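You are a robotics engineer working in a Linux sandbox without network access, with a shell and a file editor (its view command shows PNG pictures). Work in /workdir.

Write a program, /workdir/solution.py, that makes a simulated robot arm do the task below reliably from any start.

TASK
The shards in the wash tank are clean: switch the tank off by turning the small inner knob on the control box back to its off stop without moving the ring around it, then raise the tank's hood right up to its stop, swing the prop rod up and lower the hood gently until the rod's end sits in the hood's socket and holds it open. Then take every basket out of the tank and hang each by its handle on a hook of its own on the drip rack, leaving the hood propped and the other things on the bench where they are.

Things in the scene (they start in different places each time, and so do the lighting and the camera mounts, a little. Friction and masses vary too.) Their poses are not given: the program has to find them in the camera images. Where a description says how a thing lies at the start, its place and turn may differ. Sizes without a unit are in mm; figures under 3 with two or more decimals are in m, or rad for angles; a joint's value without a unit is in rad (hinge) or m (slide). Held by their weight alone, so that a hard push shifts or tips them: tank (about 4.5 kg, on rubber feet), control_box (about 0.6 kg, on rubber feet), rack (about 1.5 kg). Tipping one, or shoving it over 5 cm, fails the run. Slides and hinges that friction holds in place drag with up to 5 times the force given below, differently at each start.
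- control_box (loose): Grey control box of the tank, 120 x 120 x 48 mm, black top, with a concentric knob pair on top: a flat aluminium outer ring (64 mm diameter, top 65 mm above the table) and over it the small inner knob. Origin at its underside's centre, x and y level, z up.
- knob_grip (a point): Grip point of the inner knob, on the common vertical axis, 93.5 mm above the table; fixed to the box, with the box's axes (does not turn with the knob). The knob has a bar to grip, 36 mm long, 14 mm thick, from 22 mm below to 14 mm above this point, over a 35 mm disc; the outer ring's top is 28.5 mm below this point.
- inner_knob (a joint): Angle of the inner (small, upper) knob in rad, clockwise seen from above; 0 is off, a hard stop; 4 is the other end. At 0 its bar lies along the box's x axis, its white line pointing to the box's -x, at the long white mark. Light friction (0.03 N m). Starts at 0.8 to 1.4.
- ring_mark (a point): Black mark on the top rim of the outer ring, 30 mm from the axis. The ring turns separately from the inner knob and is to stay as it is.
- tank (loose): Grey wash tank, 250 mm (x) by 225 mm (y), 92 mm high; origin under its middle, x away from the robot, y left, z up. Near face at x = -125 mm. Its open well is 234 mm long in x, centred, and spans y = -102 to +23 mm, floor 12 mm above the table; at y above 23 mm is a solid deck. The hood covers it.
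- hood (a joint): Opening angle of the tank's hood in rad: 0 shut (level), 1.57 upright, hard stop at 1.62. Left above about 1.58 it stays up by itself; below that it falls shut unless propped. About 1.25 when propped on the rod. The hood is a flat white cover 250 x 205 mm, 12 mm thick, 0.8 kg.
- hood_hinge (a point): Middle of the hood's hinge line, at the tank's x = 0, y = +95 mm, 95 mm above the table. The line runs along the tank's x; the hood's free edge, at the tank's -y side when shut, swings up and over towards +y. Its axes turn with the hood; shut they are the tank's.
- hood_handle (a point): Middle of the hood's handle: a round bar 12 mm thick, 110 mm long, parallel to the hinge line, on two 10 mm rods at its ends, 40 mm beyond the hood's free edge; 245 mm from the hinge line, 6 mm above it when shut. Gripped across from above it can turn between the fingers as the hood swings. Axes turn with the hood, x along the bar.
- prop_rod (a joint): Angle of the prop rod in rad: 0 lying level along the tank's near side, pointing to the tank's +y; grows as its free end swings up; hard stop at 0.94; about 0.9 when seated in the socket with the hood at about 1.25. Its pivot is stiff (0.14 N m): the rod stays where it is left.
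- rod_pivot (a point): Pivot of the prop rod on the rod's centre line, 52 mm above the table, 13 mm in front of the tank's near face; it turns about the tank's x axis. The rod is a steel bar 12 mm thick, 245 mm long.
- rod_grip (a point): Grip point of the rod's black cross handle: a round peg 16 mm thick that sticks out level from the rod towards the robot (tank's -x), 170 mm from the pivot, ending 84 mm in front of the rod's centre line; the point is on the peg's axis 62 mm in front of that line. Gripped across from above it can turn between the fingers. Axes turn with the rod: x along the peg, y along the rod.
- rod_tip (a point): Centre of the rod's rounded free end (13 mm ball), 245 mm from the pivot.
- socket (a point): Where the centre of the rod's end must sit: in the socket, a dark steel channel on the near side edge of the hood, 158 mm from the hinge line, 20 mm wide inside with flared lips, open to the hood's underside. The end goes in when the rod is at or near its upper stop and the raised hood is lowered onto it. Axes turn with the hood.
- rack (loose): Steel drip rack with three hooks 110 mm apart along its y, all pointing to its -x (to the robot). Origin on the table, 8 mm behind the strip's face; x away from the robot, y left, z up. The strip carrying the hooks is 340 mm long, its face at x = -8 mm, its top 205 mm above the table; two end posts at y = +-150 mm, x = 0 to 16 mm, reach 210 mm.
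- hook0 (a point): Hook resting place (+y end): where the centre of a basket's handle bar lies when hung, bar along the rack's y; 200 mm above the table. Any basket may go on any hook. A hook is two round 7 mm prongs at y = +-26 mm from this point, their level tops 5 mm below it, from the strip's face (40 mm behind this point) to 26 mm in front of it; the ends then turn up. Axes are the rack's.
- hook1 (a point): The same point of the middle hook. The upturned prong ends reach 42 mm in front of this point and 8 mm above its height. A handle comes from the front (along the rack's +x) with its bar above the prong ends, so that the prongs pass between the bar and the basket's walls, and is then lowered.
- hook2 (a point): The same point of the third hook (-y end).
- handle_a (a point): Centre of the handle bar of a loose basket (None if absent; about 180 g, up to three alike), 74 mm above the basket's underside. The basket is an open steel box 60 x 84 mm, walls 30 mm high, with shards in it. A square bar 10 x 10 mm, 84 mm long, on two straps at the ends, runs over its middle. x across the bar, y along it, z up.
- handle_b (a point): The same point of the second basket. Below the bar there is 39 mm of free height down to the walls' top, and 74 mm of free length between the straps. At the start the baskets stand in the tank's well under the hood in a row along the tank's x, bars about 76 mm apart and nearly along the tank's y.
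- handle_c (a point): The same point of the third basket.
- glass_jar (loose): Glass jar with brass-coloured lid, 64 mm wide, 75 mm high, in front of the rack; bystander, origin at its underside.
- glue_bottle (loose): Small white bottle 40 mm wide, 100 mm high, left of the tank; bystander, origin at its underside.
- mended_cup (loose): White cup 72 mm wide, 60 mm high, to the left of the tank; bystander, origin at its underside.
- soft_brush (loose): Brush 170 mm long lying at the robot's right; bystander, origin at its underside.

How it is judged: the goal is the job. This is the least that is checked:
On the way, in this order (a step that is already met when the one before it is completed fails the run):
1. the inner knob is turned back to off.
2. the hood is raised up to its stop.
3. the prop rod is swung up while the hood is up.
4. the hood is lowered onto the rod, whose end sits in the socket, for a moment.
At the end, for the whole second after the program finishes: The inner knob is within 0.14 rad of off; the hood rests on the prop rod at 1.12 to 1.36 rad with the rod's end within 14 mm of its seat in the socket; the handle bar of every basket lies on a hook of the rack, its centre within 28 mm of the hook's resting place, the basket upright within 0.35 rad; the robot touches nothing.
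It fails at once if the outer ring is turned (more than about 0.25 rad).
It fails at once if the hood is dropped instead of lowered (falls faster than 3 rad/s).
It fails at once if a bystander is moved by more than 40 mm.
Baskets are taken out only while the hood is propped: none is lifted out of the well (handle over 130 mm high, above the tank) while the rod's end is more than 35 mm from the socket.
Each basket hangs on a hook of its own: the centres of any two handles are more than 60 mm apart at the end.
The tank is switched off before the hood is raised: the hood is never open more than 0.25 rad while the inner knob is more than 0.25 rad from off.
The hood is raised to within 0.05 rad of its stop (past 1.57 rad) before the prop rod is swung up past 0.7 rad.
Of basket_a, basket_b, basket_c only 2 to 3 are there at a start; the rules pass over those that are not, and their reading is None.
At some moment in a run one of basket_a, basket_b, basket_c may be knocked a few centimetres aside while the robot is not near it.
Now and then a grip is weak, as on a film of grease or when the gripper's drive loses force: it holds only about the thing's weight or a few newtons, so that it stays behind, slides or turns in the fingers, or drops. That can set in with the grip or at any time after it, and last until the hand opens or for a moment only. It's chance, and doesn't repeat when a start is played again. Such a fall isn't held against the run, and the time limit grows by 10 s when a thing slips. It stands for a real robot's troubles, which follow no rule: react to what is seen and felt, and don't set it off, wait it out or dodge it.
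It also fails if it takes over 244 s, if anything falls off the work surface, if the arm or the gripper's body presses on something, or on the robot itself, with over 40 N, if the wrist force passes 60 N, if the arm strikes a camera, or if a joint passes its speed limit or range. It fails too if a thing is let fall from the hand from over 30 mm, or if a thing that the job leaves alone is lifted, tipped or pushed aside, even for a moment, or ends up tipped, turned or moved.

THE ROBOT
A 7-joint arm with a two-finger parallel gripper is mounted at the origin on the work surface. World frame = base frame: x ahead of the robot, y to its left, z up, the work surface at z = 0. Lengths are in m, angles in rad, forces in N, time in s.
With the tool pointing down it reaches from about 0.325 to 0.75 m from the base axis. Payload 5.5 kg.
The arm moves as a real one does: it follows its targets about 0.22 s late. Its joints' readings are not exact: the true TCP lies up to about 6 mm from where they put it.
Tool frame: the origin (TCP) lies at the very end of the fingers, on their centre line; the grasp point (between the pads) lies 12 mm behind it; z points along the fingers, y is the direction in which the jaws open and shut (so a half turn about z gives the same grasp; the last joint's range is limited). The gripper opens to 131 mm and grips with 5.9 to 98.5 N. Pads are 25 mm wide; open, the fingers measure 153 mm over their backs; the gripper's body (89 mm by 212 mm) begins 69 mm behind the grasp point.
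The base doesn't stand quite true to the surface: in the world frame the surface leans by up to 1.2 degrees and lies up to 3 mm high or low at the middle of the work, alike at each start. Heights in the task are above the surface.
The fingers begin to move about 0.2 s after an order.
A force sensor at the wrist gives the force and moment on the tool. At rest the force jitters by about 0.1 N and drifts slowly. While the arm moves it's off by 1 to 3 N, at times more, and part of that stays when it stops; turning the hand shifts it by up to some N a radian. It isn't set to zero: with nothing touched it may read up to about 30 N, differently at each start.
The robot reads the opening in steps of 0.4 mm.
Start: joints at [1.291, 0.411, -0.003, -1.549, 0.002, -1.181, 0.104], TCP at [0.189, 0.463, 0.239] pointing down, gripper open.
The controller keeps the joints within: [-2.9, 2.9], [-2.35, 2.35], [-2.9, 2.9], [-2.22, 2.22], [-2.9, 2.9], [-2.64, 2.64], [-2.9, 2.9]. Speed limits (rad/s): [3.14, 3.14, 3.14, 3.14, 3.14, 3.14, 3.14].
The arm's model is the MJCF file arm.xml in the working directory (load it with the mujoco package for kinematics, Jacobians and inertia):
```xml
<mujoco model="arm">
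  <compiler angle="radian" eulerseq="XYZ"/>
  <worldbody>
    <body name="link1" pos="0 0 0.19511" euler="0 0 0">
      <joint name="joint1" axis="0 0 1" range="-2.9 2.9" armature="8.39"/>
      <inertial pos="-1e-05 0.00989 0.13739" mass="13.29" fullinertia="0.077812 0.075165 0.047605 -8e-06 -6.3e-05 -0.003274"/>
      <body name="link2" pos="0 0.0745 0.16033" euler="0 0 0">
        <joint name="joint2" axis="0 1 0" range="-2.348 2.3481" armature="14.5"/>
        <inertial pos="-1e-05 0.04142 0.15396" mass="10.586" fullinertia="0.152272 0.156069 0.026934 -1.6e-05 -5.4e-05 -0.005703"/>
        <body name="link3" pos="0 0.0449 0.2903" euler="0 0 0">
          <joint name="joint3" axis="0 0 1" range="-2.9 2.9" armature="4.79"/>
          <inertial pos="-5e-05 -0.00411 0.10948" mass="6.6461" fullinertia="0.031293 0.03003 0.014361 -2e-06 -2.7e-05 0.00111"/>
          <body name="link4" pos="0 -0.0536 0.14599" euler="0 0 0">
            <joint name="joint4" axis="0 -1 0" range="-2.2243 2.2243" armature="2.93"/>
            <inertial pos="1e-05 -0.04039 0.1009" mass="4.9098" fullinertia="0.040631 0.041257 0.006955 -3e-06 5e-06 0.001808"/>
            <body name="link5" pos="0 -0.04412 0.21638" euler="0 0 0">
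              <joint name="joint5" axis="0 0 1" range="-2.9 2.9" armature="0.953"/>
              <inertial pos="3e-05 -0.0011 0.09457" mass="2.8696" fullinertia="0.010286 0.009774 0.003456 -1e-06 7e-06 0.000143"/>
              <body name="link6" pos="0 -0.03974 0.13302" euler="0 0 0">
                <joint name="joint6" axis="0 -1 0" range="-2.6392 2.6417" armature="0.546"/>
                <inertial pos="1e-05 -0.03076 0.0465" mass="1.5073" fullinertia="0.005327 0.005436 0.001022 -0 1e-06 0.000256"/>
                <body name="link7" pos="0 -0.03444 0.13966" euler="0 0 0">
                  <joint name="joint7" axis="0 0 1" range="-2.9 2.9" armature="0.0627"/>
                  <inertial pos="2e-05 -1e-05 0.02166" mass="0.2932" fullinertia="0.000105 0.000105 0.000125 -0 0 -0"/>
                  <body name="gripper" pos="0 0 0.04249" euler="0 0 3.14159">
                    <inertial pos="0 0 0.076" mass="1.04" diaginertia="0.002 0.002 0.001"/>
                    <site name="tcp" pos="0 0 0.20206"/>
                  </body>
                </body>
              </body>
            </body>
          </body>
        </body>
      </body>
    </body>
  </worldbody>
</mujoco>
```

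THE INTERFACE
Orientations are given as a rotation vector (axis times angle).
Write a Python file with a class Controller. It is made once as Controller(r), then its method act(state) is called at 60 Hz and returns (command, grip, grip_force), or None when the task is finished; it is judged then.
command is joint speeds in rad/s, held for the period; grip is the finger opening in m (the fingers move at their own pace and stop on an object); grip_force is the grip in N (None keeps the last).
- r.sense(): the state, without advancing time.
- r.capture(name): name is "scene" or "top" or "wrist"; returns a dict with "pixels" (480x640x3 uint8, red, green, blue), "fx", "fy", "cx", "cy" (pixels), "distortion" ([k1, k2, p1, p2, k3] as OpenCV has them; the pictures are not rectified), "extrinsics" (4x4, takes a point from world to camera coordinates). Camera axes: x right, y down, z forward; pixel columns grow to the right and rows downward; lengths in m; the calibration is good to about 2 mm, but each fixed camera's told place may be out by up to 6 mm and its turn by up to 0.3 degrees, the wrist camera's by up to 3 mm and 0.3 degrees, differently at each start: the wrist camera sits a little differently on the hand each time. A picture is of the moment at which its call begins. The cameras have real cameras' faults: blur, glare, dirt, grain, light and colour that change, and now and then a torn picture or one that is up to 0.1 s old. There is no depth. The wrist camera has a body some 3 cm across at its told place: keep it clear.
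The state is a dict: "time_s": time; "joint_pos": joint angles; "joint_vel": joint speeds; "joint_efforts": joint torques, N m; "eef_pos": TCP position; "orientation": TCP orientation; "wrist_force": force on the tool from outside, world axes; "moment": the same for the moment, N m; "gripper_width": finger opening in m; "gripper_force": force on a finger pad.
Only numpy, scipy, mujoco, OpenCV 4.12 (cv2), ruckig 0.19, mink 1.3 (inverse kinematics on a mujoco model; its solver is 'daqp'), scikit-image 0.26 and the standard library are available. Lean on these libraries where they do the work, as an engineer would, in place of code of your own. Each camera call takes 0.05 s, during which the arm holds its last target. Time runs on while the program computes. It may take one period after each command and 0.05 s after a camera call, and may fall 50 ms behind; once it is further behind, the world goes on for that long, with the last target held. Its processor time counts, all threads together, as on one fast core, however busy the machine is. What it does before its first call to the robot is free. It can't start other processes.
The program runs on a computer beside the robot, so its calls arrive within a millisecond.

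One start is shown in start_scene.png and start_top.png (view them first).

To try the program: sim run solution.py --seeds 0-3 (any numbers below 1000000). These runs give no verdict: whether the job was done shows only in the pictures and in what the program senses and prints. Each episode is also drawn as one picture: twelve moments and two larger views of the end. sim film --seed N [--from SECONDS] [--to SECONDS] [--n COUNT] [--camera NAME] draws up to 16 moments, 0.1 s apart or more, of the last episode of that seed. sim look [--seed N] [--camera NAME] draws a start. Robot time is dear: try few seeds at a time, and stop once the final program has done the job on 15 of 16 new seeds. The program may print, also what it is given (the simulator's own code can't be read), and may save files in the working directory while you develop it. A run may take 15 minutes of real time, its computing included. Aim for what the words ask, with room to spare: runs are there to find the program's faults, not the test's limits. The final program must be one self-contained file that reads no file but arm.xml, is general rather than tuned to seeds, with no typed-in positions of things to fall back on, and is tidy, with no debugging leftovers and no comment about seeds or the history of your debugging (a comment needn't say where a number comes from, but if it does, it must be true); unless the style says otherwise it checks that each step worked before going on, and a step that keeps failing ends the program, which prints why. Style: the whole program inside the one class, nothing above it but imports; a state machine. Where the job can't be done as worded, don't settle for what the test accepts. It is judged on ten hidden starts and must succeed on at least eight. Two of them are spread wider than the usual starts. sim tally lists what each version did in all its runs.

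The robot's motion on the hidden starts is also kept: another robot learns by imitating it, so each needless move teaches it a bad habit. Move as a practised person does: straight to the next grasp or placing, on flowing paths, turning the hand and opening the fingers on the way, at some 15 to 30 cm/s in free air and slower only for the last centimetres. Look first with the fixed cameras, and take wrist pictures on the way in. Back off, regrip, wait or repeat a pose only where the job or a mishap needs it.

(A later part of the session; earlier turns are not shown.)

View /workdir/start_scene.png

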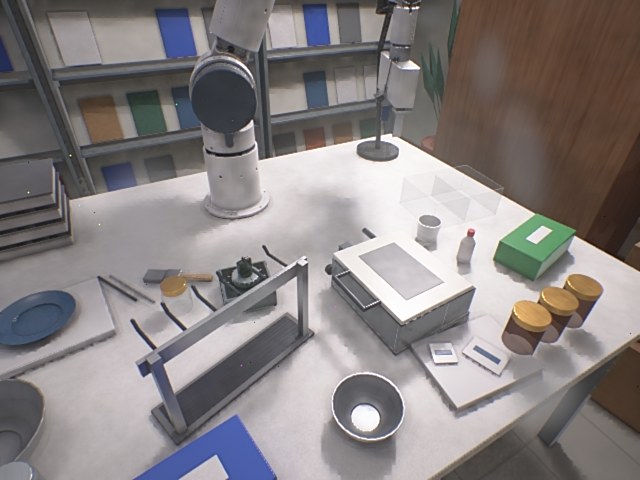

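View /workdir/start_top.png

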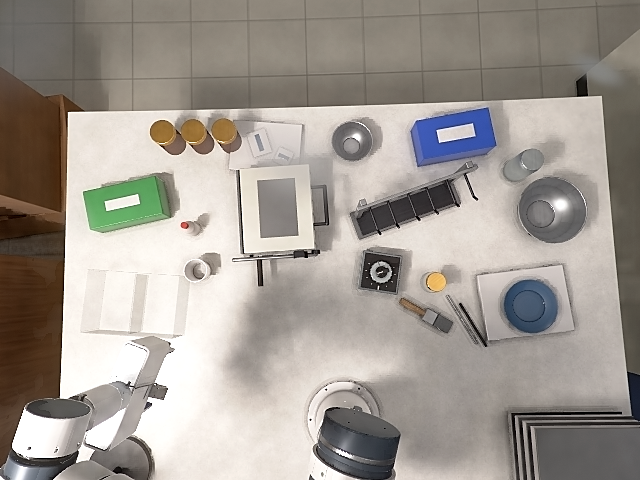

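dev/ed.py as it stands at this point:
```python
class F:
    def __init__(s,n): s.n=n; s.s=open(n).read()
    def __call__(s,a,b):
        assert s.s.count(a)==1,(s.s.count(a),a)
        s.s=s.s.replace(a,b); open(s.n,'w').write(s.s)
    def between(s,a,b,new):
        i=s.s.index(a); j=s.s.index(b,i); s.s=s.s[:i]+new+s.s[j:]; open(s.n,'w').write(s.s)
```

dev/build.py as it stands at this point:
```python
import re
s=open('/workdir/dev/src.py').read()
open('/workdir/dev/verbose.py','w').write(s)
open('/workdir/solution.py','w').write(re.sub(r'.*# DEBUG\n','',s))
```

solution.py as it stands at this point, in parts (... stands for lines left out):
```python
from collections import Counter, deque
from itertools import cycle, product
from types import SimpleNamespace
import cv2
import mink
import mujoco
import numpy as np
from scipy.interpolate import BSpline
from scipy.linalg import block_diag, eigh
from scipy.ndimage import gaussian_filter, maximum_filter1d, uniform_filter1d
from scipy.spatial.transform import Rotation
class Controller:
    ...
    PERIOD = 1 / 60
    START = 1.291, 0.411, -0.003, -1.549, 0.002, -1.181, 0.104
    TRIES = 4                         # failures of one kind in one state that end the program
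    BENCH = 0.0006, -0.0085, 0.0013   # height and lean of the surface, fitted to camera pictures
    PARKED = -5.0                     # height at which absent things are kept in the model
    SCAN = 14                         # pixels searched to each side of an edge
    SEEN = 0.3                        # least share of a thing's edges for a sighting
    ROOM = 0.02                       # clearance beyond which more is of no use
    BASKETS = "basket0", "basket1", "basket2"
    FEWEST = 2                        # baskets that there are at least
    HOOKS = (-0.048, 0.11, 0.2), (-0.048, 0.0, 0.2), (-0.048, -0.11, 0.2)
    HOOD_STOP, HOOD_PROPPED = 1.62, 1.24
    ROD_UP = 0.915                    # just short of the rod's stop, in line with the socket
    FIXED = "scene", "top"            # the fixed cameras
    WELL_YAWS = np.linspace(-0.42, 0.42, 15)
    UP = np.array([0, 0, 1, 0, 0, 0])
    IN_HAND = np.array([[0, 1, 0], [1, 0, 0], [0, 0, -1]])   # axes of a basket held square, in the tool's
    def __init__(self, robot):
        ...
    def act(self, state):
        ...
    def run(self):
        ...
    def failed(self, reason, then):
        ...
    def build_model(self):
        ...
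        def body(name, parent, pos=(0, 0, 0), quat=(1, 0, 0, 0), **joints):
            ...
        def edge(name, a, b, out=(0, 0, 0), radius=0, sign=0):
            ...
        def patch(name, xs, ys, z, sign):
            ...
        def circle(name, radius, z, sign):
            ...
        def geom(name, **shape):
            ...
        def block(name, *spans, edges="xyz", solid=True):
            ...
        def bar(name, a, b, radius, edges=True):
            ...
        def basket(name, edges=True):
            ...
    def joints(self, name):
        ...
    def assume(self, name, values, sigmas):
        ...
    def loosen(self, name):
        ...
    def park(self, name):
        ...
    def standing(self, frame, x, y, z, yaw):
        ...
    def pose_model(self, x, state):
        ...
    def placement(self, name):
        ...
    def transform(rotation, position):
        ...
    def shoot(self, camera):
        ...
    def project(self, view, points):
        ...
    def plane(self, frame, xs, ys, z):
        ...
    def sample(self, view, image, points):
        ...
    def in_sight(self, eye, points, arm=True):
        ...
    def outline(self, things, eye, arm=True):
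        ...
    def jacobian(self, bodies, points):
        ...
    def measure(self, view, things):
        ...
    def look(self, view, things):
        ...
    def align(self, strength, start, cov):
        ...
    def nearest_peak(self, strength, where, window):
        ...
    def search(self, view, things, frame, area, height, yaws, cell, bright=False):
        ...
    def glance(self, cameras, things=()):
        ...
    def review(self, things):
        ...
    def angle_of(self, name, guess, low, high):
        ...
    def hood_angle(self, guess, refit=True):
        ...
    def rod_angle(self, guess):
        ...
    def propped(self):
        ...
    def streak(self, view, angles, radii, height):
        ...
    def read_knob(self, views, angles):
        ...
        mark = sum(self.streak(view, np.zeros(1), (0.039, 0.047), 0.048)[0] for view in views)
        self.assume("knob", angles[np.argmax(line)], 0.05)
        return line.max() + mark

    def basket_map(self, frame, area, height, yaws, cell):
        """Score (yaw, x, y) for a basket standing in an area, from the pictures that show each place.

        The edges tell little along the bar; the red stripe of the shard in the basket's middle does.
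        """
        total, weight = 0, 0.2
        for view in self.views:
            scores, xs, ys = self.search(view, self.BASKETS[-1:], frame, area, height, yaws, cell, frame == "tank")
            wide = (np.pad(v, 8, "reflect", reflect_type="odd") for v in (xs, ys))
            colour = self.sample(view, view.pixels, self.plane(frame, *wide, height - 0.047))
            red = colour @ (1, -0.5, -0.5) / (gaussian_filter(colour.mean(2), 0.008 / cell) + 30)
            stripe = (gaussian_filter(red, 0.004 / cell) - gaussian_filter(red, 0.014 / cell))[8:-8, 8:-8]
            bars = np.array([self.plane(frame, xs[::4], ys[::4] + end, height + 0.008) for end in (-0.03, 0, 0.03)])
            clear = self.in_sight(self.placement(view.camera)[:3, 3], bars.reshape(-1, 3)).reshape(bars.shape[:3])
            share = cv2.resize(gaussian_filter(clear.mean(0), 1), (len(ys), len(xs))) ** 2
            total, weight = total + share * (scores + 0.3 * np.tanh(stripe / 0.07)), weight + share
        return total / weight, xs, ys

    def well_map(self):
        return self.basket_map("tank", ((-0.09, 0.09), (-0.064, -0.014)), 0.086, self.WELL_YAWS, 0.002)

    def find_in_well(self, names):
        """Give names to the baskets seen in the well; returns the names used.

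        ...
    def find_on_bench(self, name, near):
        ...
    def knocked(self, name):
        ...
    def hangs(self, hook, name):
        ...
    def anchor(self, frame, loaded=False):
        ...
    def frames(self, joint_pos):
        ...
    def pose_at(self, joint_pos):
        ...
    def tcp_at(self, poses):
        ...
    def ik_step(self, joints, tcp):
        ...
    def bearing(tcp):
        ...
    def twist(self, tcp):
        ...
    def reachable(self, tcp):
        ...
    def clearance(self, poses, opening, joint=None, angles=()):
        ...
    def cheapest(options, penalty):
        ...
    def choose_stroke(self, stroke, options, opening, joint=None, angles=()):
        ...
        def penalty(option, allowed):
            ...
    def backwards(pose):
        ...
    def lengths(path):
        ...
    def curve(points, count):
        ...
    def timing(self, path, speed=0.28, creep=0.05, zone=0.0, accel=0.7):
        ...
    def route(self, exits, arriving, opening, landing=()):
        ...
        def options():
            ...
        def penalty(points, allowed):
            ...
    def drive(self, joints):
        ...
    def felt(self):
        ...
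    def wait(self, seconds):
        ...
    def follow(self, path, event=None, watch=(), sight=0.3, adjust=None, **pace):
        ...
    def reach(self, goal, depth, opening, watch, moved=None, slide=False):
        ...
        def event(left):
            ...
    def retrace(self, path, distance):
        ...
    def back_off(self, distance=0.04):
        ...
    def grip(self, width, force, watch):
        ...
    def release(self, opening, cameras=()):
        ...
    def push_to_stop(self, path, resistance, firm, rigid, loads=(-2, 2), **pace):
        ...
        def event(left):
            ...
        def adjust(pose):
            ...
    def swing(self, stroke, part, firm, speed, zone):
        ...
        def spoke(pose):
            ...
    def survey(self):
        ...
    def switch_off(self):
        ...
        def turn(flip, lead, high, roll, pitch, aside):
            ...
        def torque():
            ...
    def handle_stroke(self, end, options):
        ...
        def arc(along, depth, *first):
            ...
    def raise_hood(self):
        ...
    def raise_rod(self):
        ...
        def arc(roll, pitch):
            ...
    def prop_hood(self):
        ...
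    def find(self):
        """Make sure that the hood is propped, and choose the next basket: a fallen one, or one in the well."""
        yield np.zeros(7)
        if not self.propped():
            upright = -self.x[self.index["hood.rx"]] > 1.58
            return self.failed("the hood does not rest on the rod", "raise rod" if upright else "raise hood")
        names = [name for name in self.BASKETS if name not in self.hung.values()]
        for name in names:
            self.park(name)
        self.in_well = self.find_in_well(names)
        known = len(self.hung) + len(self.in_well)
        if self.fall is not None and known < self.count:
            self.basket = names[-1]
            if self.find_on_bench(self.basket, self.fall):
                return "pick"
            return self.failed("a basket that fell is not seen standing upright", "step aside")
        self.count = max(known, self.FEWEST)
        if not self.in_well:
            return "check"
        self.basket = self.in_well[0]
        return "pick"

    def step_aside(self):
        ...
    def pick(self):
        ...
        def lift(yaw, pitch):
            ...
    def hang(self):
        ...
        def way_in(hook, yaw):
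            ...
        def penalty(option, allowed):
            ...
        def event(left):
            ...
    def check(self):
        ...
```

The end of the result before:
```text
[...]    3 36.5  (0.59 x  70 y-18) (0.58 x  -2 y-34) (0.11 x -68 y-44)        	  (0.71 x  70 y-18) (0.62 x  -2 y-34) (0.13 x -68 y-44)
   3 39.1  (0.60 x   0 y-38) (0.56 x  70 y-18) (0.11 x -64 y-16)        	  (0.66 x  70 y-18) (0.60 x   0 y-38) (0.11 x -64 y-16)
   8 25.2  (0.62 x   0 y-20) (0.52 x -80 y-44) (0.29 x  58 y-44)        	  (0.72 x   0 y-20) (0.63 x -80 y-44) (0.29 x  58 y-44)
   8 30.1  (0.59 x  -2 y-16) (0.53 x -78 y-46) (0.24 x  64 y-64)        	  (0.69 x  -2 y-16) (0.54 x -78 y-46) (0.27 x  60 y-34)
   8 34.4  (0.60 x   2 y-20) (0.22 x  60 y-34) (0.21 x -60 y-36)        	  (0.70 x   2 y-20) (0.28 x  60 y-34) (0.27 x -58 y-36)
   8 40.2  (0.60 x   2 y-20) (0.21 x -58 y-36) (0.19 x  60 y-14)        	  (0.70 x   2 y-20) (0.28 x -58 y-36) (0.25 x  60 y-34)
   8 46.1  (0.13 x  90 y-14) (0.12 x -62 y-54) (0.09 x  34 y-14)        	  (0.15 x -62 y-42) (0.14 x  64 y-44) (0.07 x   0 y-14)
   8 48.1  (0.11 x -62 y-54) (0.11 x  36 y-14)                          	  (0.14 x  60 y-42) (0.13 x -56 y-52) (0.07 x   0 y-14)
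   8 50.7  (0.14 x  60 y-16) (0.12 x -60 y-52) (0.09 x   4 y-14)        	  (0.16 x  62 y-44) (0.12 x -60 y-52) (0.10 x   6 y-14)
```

```bash
cd /workdir/dev && python - <<'E'
from ed import F
old=open('src_c3.py').read()
a='''        The edges tell little along the bar'''; b='''    def well_map(self):'''
f=F('src.py')
f.between(a,b,old[old.index(a):old.index(b)])
f('''        self.count = max(known, self.FEWEST)
''','''        if not self.in_well and self.basket in names:
            self.basket = None
            return self.failed("the basket being fetched is no longer seen", "step aside")
        self.count = max(known, self.FEWEST)
''')
E
cd .. && python dev/build.py && grep -c DEBUG solution.py; awk 'length>120' solution.py | wc -l; python -m pyflakes solution.py 2>&1 | head; sed -n '/    def find(self)/,/    def step_aside/p' solution.py; cp solution.py dev/sol_v1.py; sim run solution.py --seeds 300-303
```

```text
0
0
    def find(self):
        """Make sure that the hood is propped, and choose the next basket: a fallen one, or one in the well."""
        yield np.zeros(7)
        if not self.propped():
            upright = -self.x[self.index["hood.rx"]] > 1.58
            return self.failed("the hood does not rest on the rod", "raise rod" if upright else "raise hood")
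        names = [name for name in self.BASKETS if name not in self.hung.values()]
        for name in names:
            self.park(name)
        self.in_well = self.find_in_well(names)
        known = len(self.hung) + len(self.in_well)
        if self.fall is not None and known < self.count:
            self.basket = names[-1]
            if self.find_on_bench(self.basket, self.fall):
                return "pick"
            return self.failed("a basket that fell is not seen standing upright", "step aside")
        if not self.in_well and self.basket in names:
            self.basket = None
            return self.failed("the basket being fetched is no longer seen", "step aside")
        self.count = max(known, self.FEWEST)
        if not self.in_well:
            return "check"
        self.basket = self.in_well[0]
        return "pick"

    def step_aside(self):
seed 300: ran (52.2 s, 1.0 s of it while the program computed)
  peaks (forces smoothed over 0.04 s; joint_speed as a share of its limit): {'wrist_N': 16.74, 'joint_speed': 0.37}
  printed:
    The job is done.
seed 301: ran (47.47 s, 0.9 s of it while the program computed)
  peaks (forces smoothed over 0.04 s; joint_speed as a share of its limit): {'wrist_N': 21.0, 'joint_speed': 0.4}
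  printed:
    The job is done.
seed 302: ran (50.11 s, 1.34 s of it while the program computed)
  peaks (forces smoothed over 0.04 s; joint_speed as a share of its limit): {'wrist_N': 15.4, 'joint_speed': 0.52}
  printed:
    The job is done.
seed 303: ran (40.71 s, 0.79 s of it while the program computed)
  peaks (forces smoothed over 0.04 s; joint_speed as a share of its limit): {'wrist_N': 16.81, 'joint_speed': 0.42}
  printed:
    The job is done.
seed 300 drawn, picture: /workdir/pics/film_107_300.png
seed 301 drawn, picture: /workdir/pics/film_107_301.png
seed 302 drawn, picture: /workdir/pics/film_107_302.png
seed 303 drawn, picture: /workdir/pics/film_107_303.png
4 run
```

View /workdir/pics/film_107_300.png

```bash
cd /workdir; cat dev/judge.py; sim film --help; python -c "
import cv2;print(cv2.imread('pics/film_107_300.png').shape)"
```

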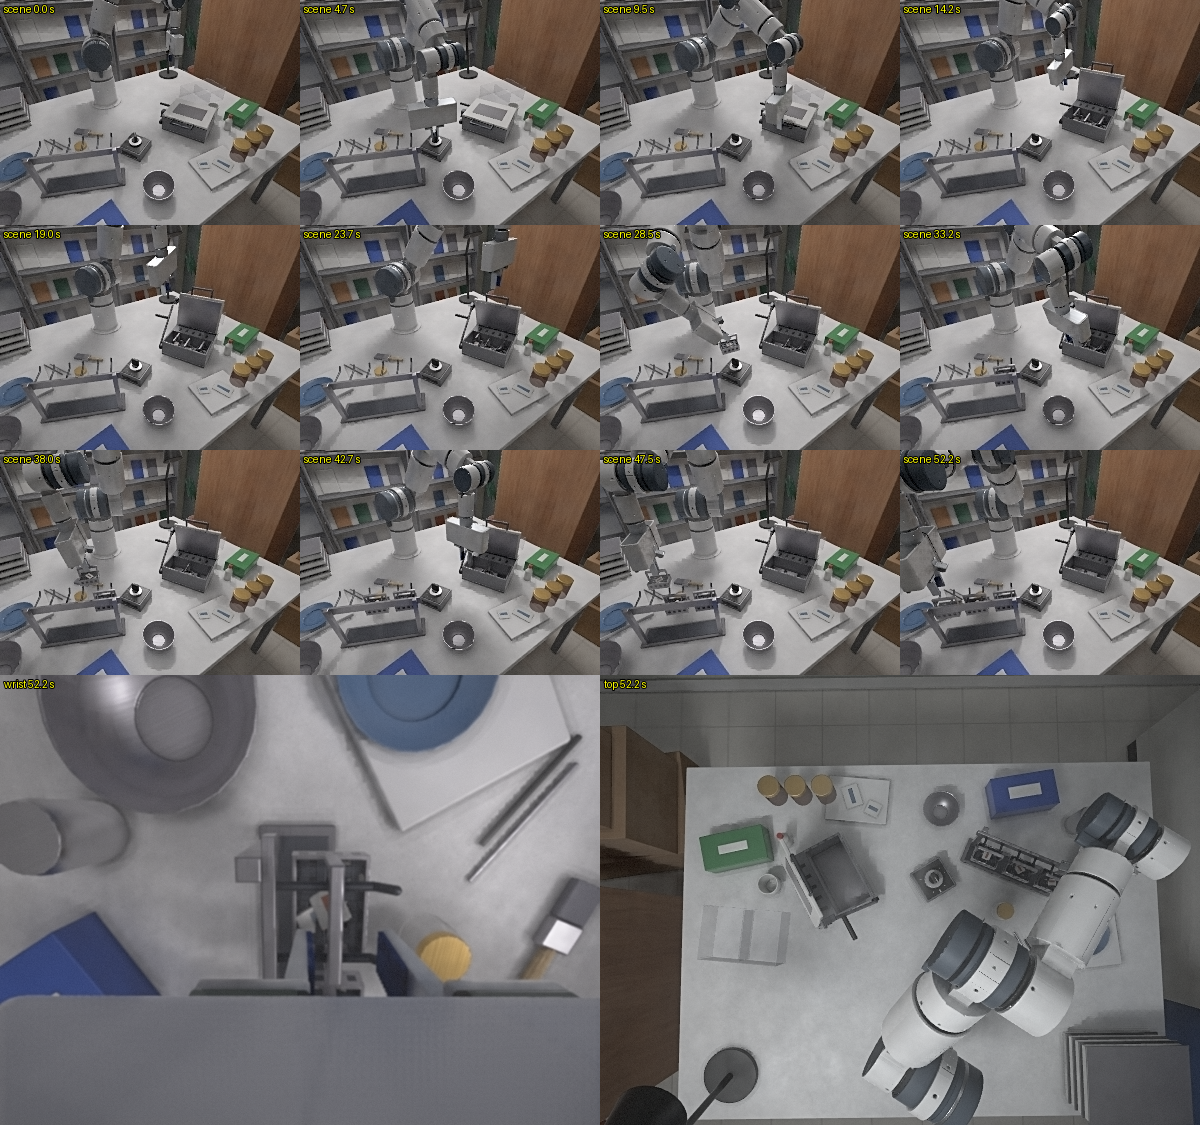

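```text
# end-of-run evidence: box before/after, knob, first/last top picture difference, rack close-up
from off import *
rows=[]
for s in eval(sys.argv[1]):
    A,P=readrun(s); c=Controller(Fake()); x=[p for p in P if p[6]=='switch off'][2][4]
    tops=[p for p in P if p[1]=='top']; row=[]
    for q in (tops[0],tops[2]):
        c.x=x.copy(); v=view(c,q[1],q[2],q[3]); c.pose_model(c.x,v.state)
        g=np.linspace(-.07,.07,300); im=c.sample(v,v.pixels,c.plane('box',g,g,.048)); cv2.rectangle(im,(22,22),(278,278),(0,255,0)); row.append(im)
    g=np.linspace(-.035,.035,300); k=c.sample(v,v.pixels,c.plane('box',g,g,.1075)); k=(255*(k/255.)**.6).astype(np.uint8); cv2.line(k,(150,0),(150,40),(0,255,0)); cv2.line(k,(150,260),(150,300),(0,255,0)); row.append(k)
    for cam in('top','scene'):
        L=[p[3]['pixels'] for p in P if p[1]==cam]; a,b=(cv2.cvtColor(p,cv2.COLOR_RGB2GRAY).astype(float) for p in(L[0],L[-1])); a*=np.median(b)/np.median(a)
        d=np.clip(np.dstack([a,b,b]),0,255).astype(np.uint8)
        row.append(d[40:340,70:570] if cam=='top' else d[140:440,70:570])
    cv2.putText(row[0],str(s),(30,50),0,1,(255,0,0),2); rows.append(np.hstack(row))
save('dev/o.png',np.vstack(rows))
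usage: sim film [-h] [--seed SEED] [--from START] [--to STOP] [--n N]
                [--camera CAMERA]

options:
  -h, --help       show this help message and exit
  --seed SEED
  --from START
  --to STOP
  --n N
  --camera CAMERA
(1125, 1200, 3)
```

```bash
cd /workdir; sim film --seed 300 --from 0 --to 14 --n 2 --camera top; sim film --seed 300 --from 52 --n 1 --camera scene; ls -t pics | head -3; python -c "
import cv2,glob,os
for f in sorted(glob.glob('pics/*'),key=os.path.getmtime)[-2:]: print(f,cv2.imread(f).shape)"
```

```text
picture: /workdir/pics/part_1_300.png
picture: /workdir/pics/part_2_300.png
part_2_300.png
part_1_300.png
film_107_303.png
pics/part_1_300.png (450, 1200, 3)
pics/part_2_300.png (450, 1200, 3)
```

```bash
cd /workdir; cat > dev/ev.py <<'E'
# evidence sheet from the simulator's own films: start, knob after switching off, end
import subprocess,sys,re,cv2,numpy as np
def film(s,a,b,n,cam):
    o=subprocess.run(f'sim film --seed {s} --from {a} '+(f'--to {b} ' if b else '')+f'--n {n} --camera {cam}',shell=True,capture_output=True,text=True).stdout
    im=cv2.imread(re.search(r'picture: (\S+)',o)[1]); return [im[:450,600*i:600*i+600] for i in range(2)]
rows=[]
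for s,T in eval(sys.argv[1]):
    t0,t1=film(s,0,14,2,'top'); s0,s1=film(s,0,T,2,'scene'); _,t2=film(s,0,T,2,'top')
    g=cv2.GaussianBlur(t0.mean(2),(0,0),1)
    # the knob: a bright disc on a dark square
    k=cv2.blur(g,(13,13))-2*(cv2.blur(g,(29,29))*841-cv2.blur(g,(17,17))*289)/552+(cv2.blur(g,(49,49))*2401-cv2.blur(g,(39,39))*1521)/880
    k[:150]=k[290:]=-999; k[:,:240]=k[:,390:]=-999; y,x=np.unravel_index(k.argmax(),k.shape)
    z=lambda im: cv2.resize((255*(im[y-28:y+28,x-28:x+28]/255.)**.75).astype(np.uint8),(330,330),interpolation=cv2.INTER_CUBIC)
    def diff(a,b):
        a,b=a.mean(2),b.mean(2); a=a*np.median(b)/np.median(a); return np.clip(np.dstack([b,b,a]),0,255).astype(np.uint8)
    r=[z(t0),z(t1),cv2.resize(diff(t0,t2)[80:320,110:510],(550,330),interpolation=cv2.INTER_CUBIC),cv2.resize(s1[130:420,0:520],(592,330),interpolation=cv2.INTER_CUBIC)]
    cv2.putText(r[0],str(s),(5,30),0,1,(0,0,255),2); rows.append(np.hstack(r))
cv2.imwrite('/workdir/dev/o.png',np.vstack(rows))
E
python dev/ev.py "[(300,52.1),(301,47.4),(302,50.0),(303,40.6)]"
```

View /workdir/dev/o.png

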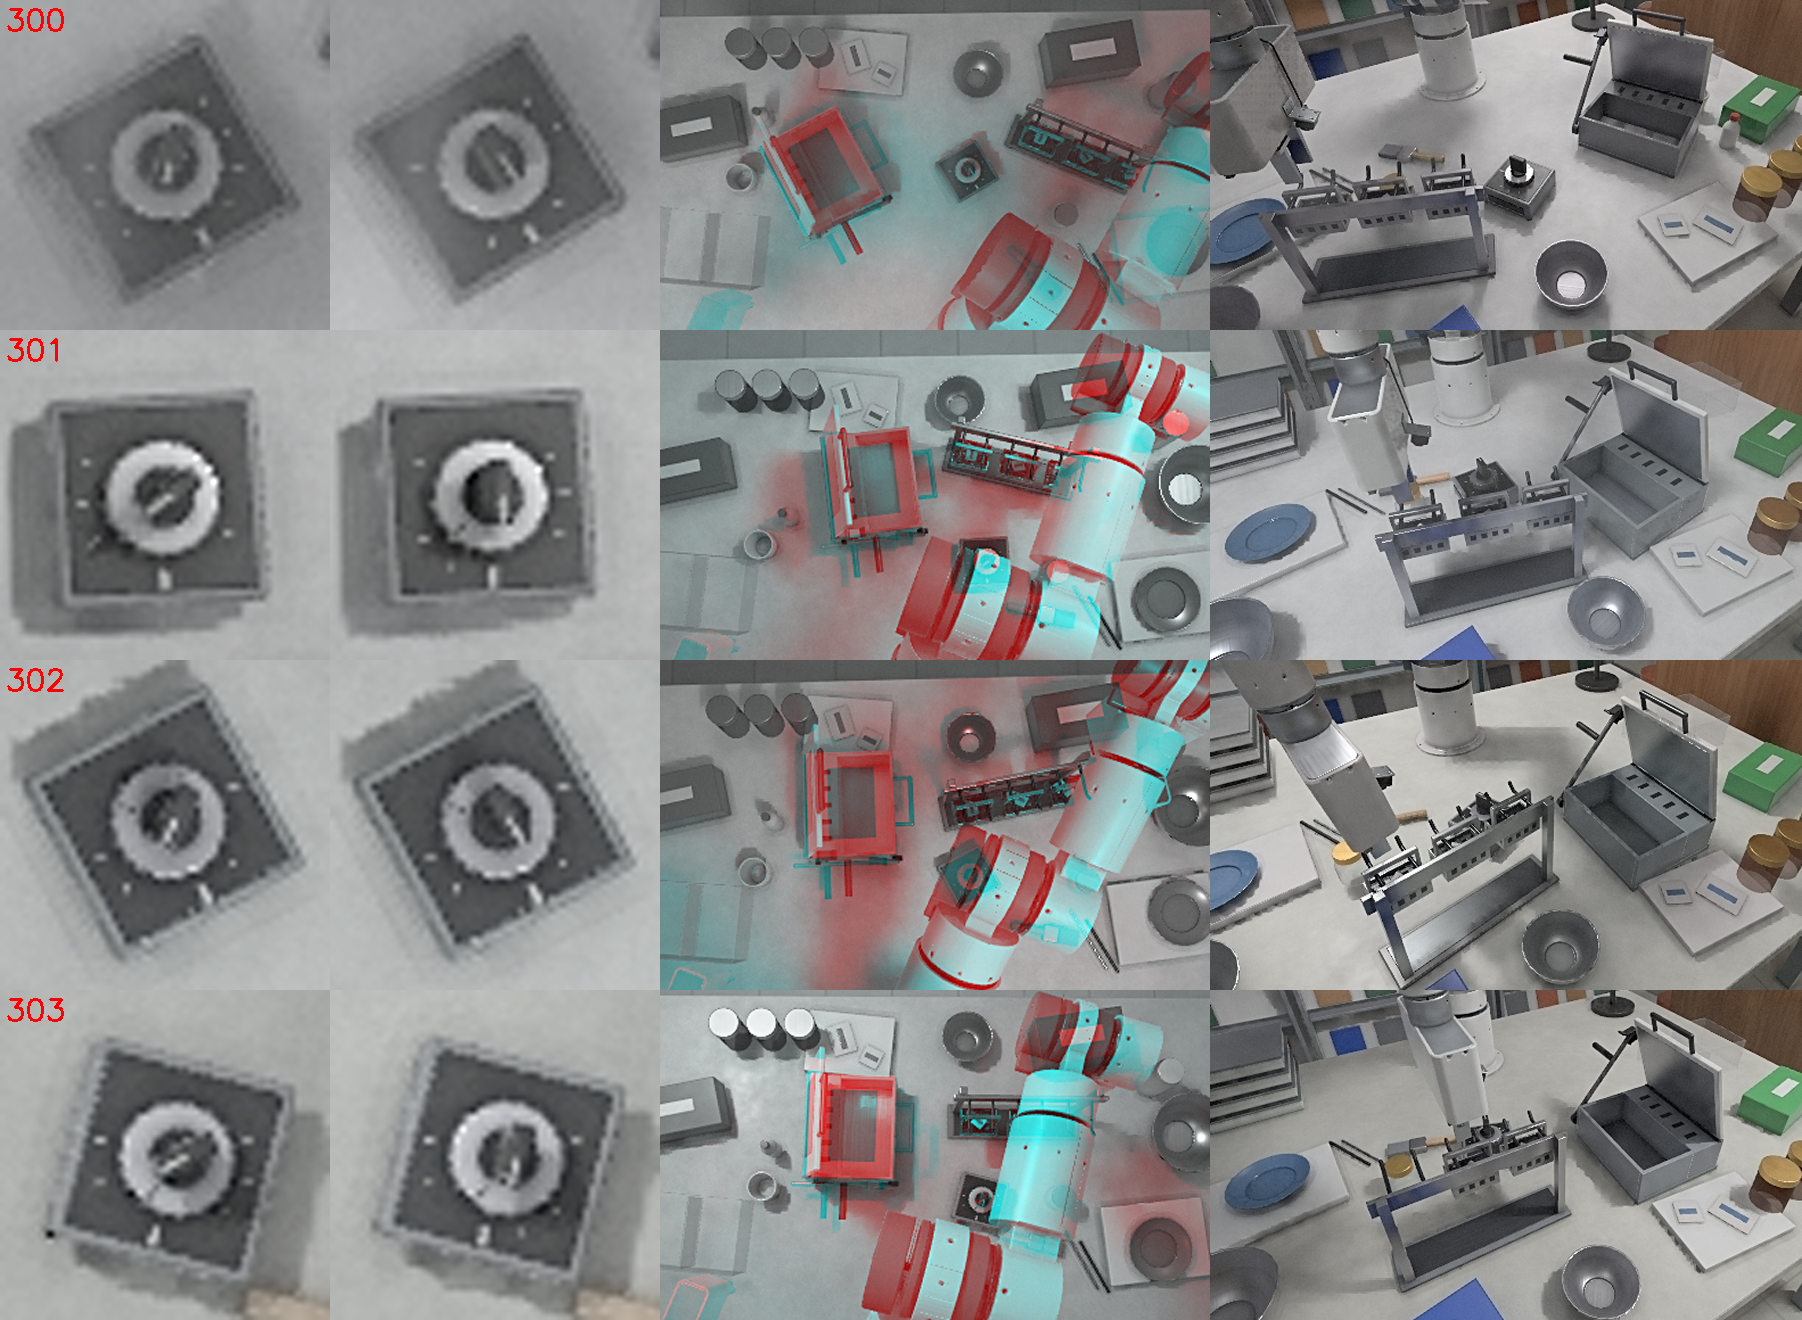

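```bash
cd /workdir; cat > dev/val.sh <<'E'
#!/bin/bash
cd /workdir; sim run solution.py --seeds $1 | tee -a dev/val.log > dev/v.txt; grep -v "drawn\|printed:" dev/v.txt | sed 's/(forces smoothed.*limit)//'
python dev/ev.py "$(python -c "
import re;print([(int(a),round(float(b)-.1,1)) for a,b in re.findall(r'seed (\d+): .*?\(([\d.]+) s',open('dev/v.txt').read())])")"
E
chmod +x dev/val.sh; dev/val.sh 304-307
```

View /workdir/dev/o.png

```text
seed 304: ran (51.98 s, 0.9 s of it while the program computed)
  peaks : {'wrist_N': 22.27, 'joint_speed': 0.4}
    The job is done.
seed 305: ran (50.03 s, 0.9 s of it while the program computed)
  peaks : {'wrist_N': 24.34, 'joint_speed': 0.52}
    The job is done.
seed 306: ran (49.88 s, 0.96 s of it while the program computed)
  peaks : {'wrist_N': 17.17, 'joint_speed': 0.37}
    The job is done.
seed 307: ran (57.11 s, 2.67 s of it while the program computed)
  peaks : {'wrist_N': 21.93, 'joint_speed': 0.67}
    47.1 s, hang: the basket slipped from the fingers
    The job is done.
4 run
```

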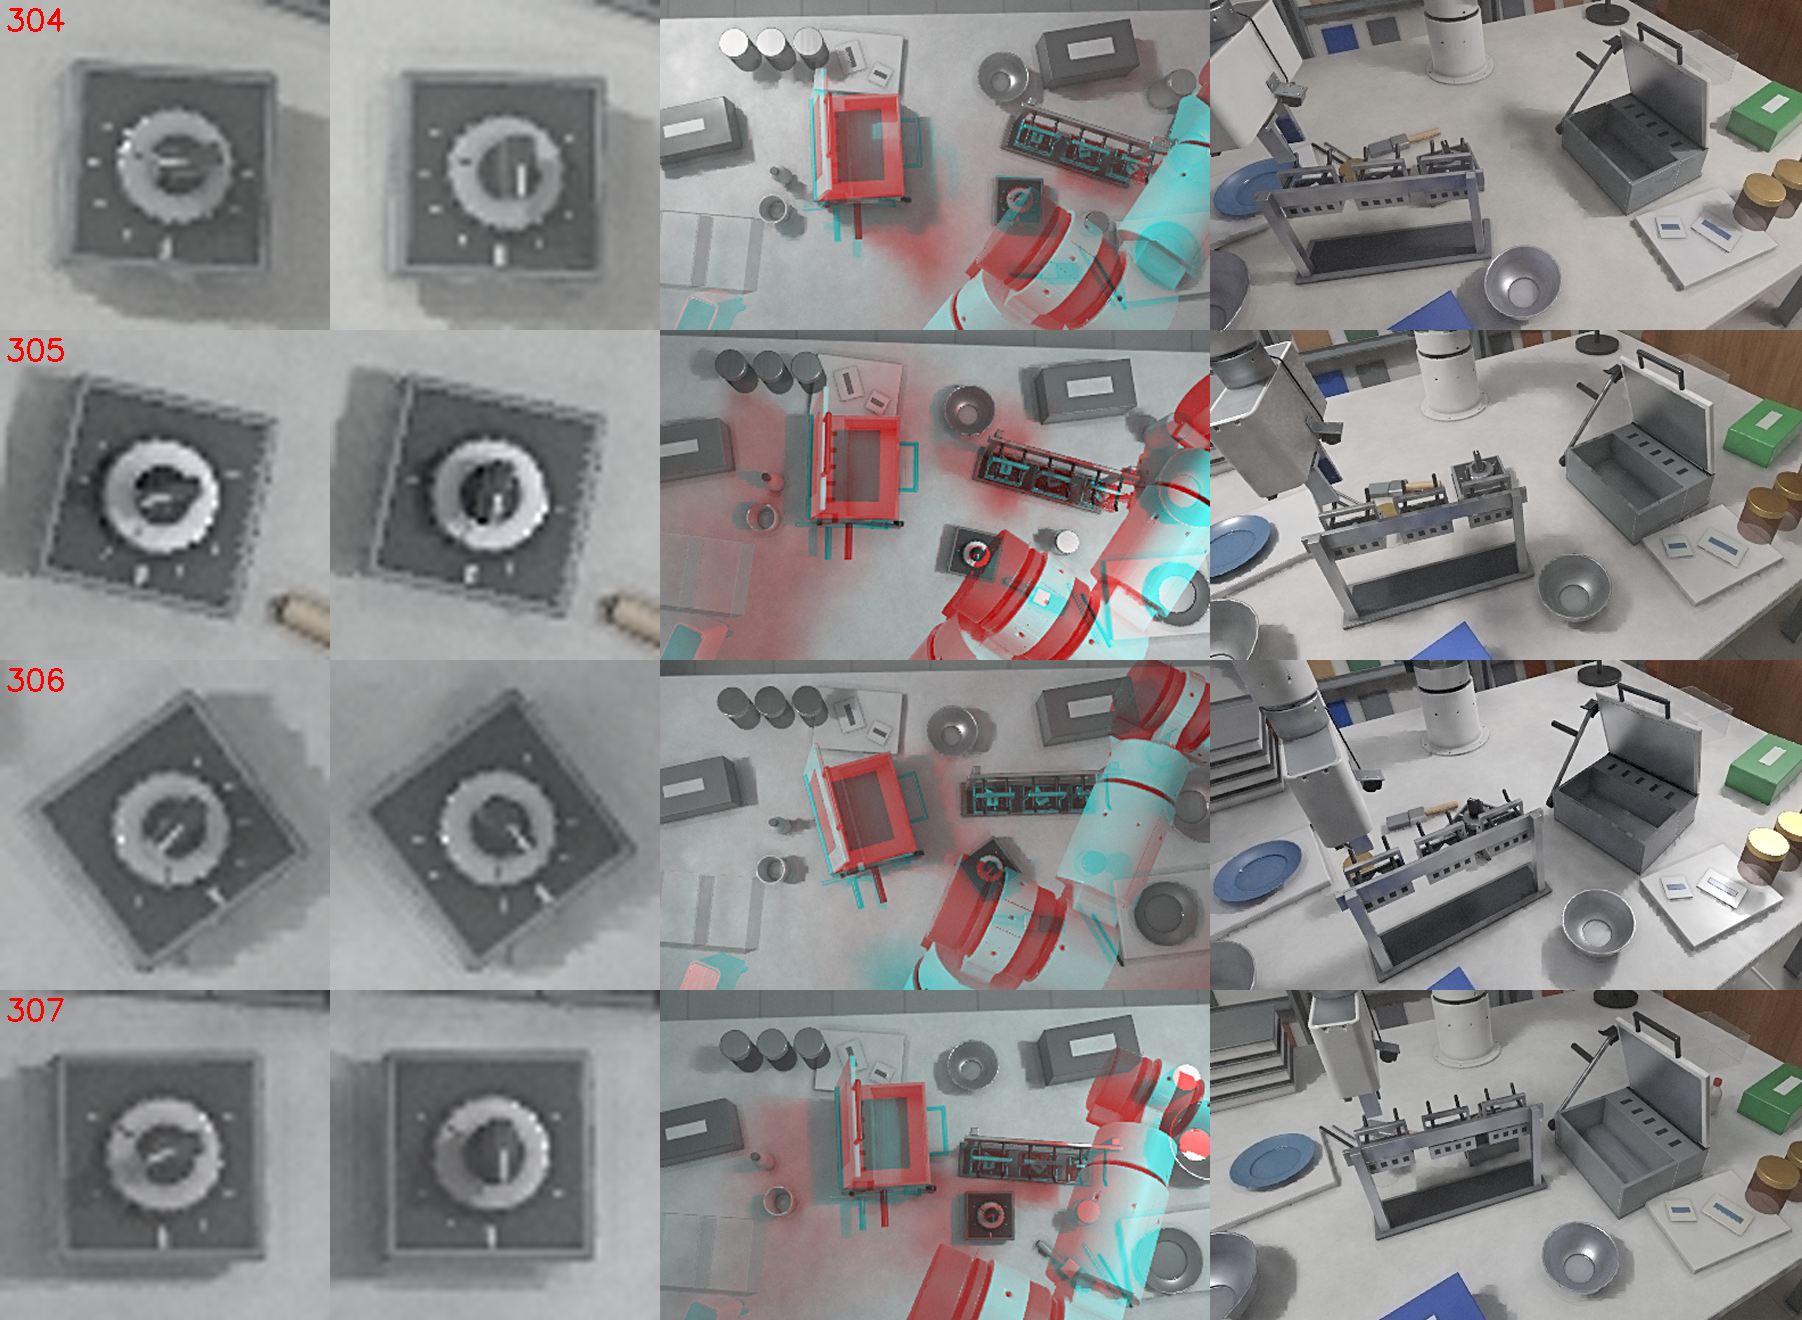

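```bash
cd /workdir; sim film --seed 307 --from 43.5 --to 53 --n 16 --camera scene
```

```text
picture: /workdir/pics/part_27_307.png
```

View /workdir/pics/part_27_307.png

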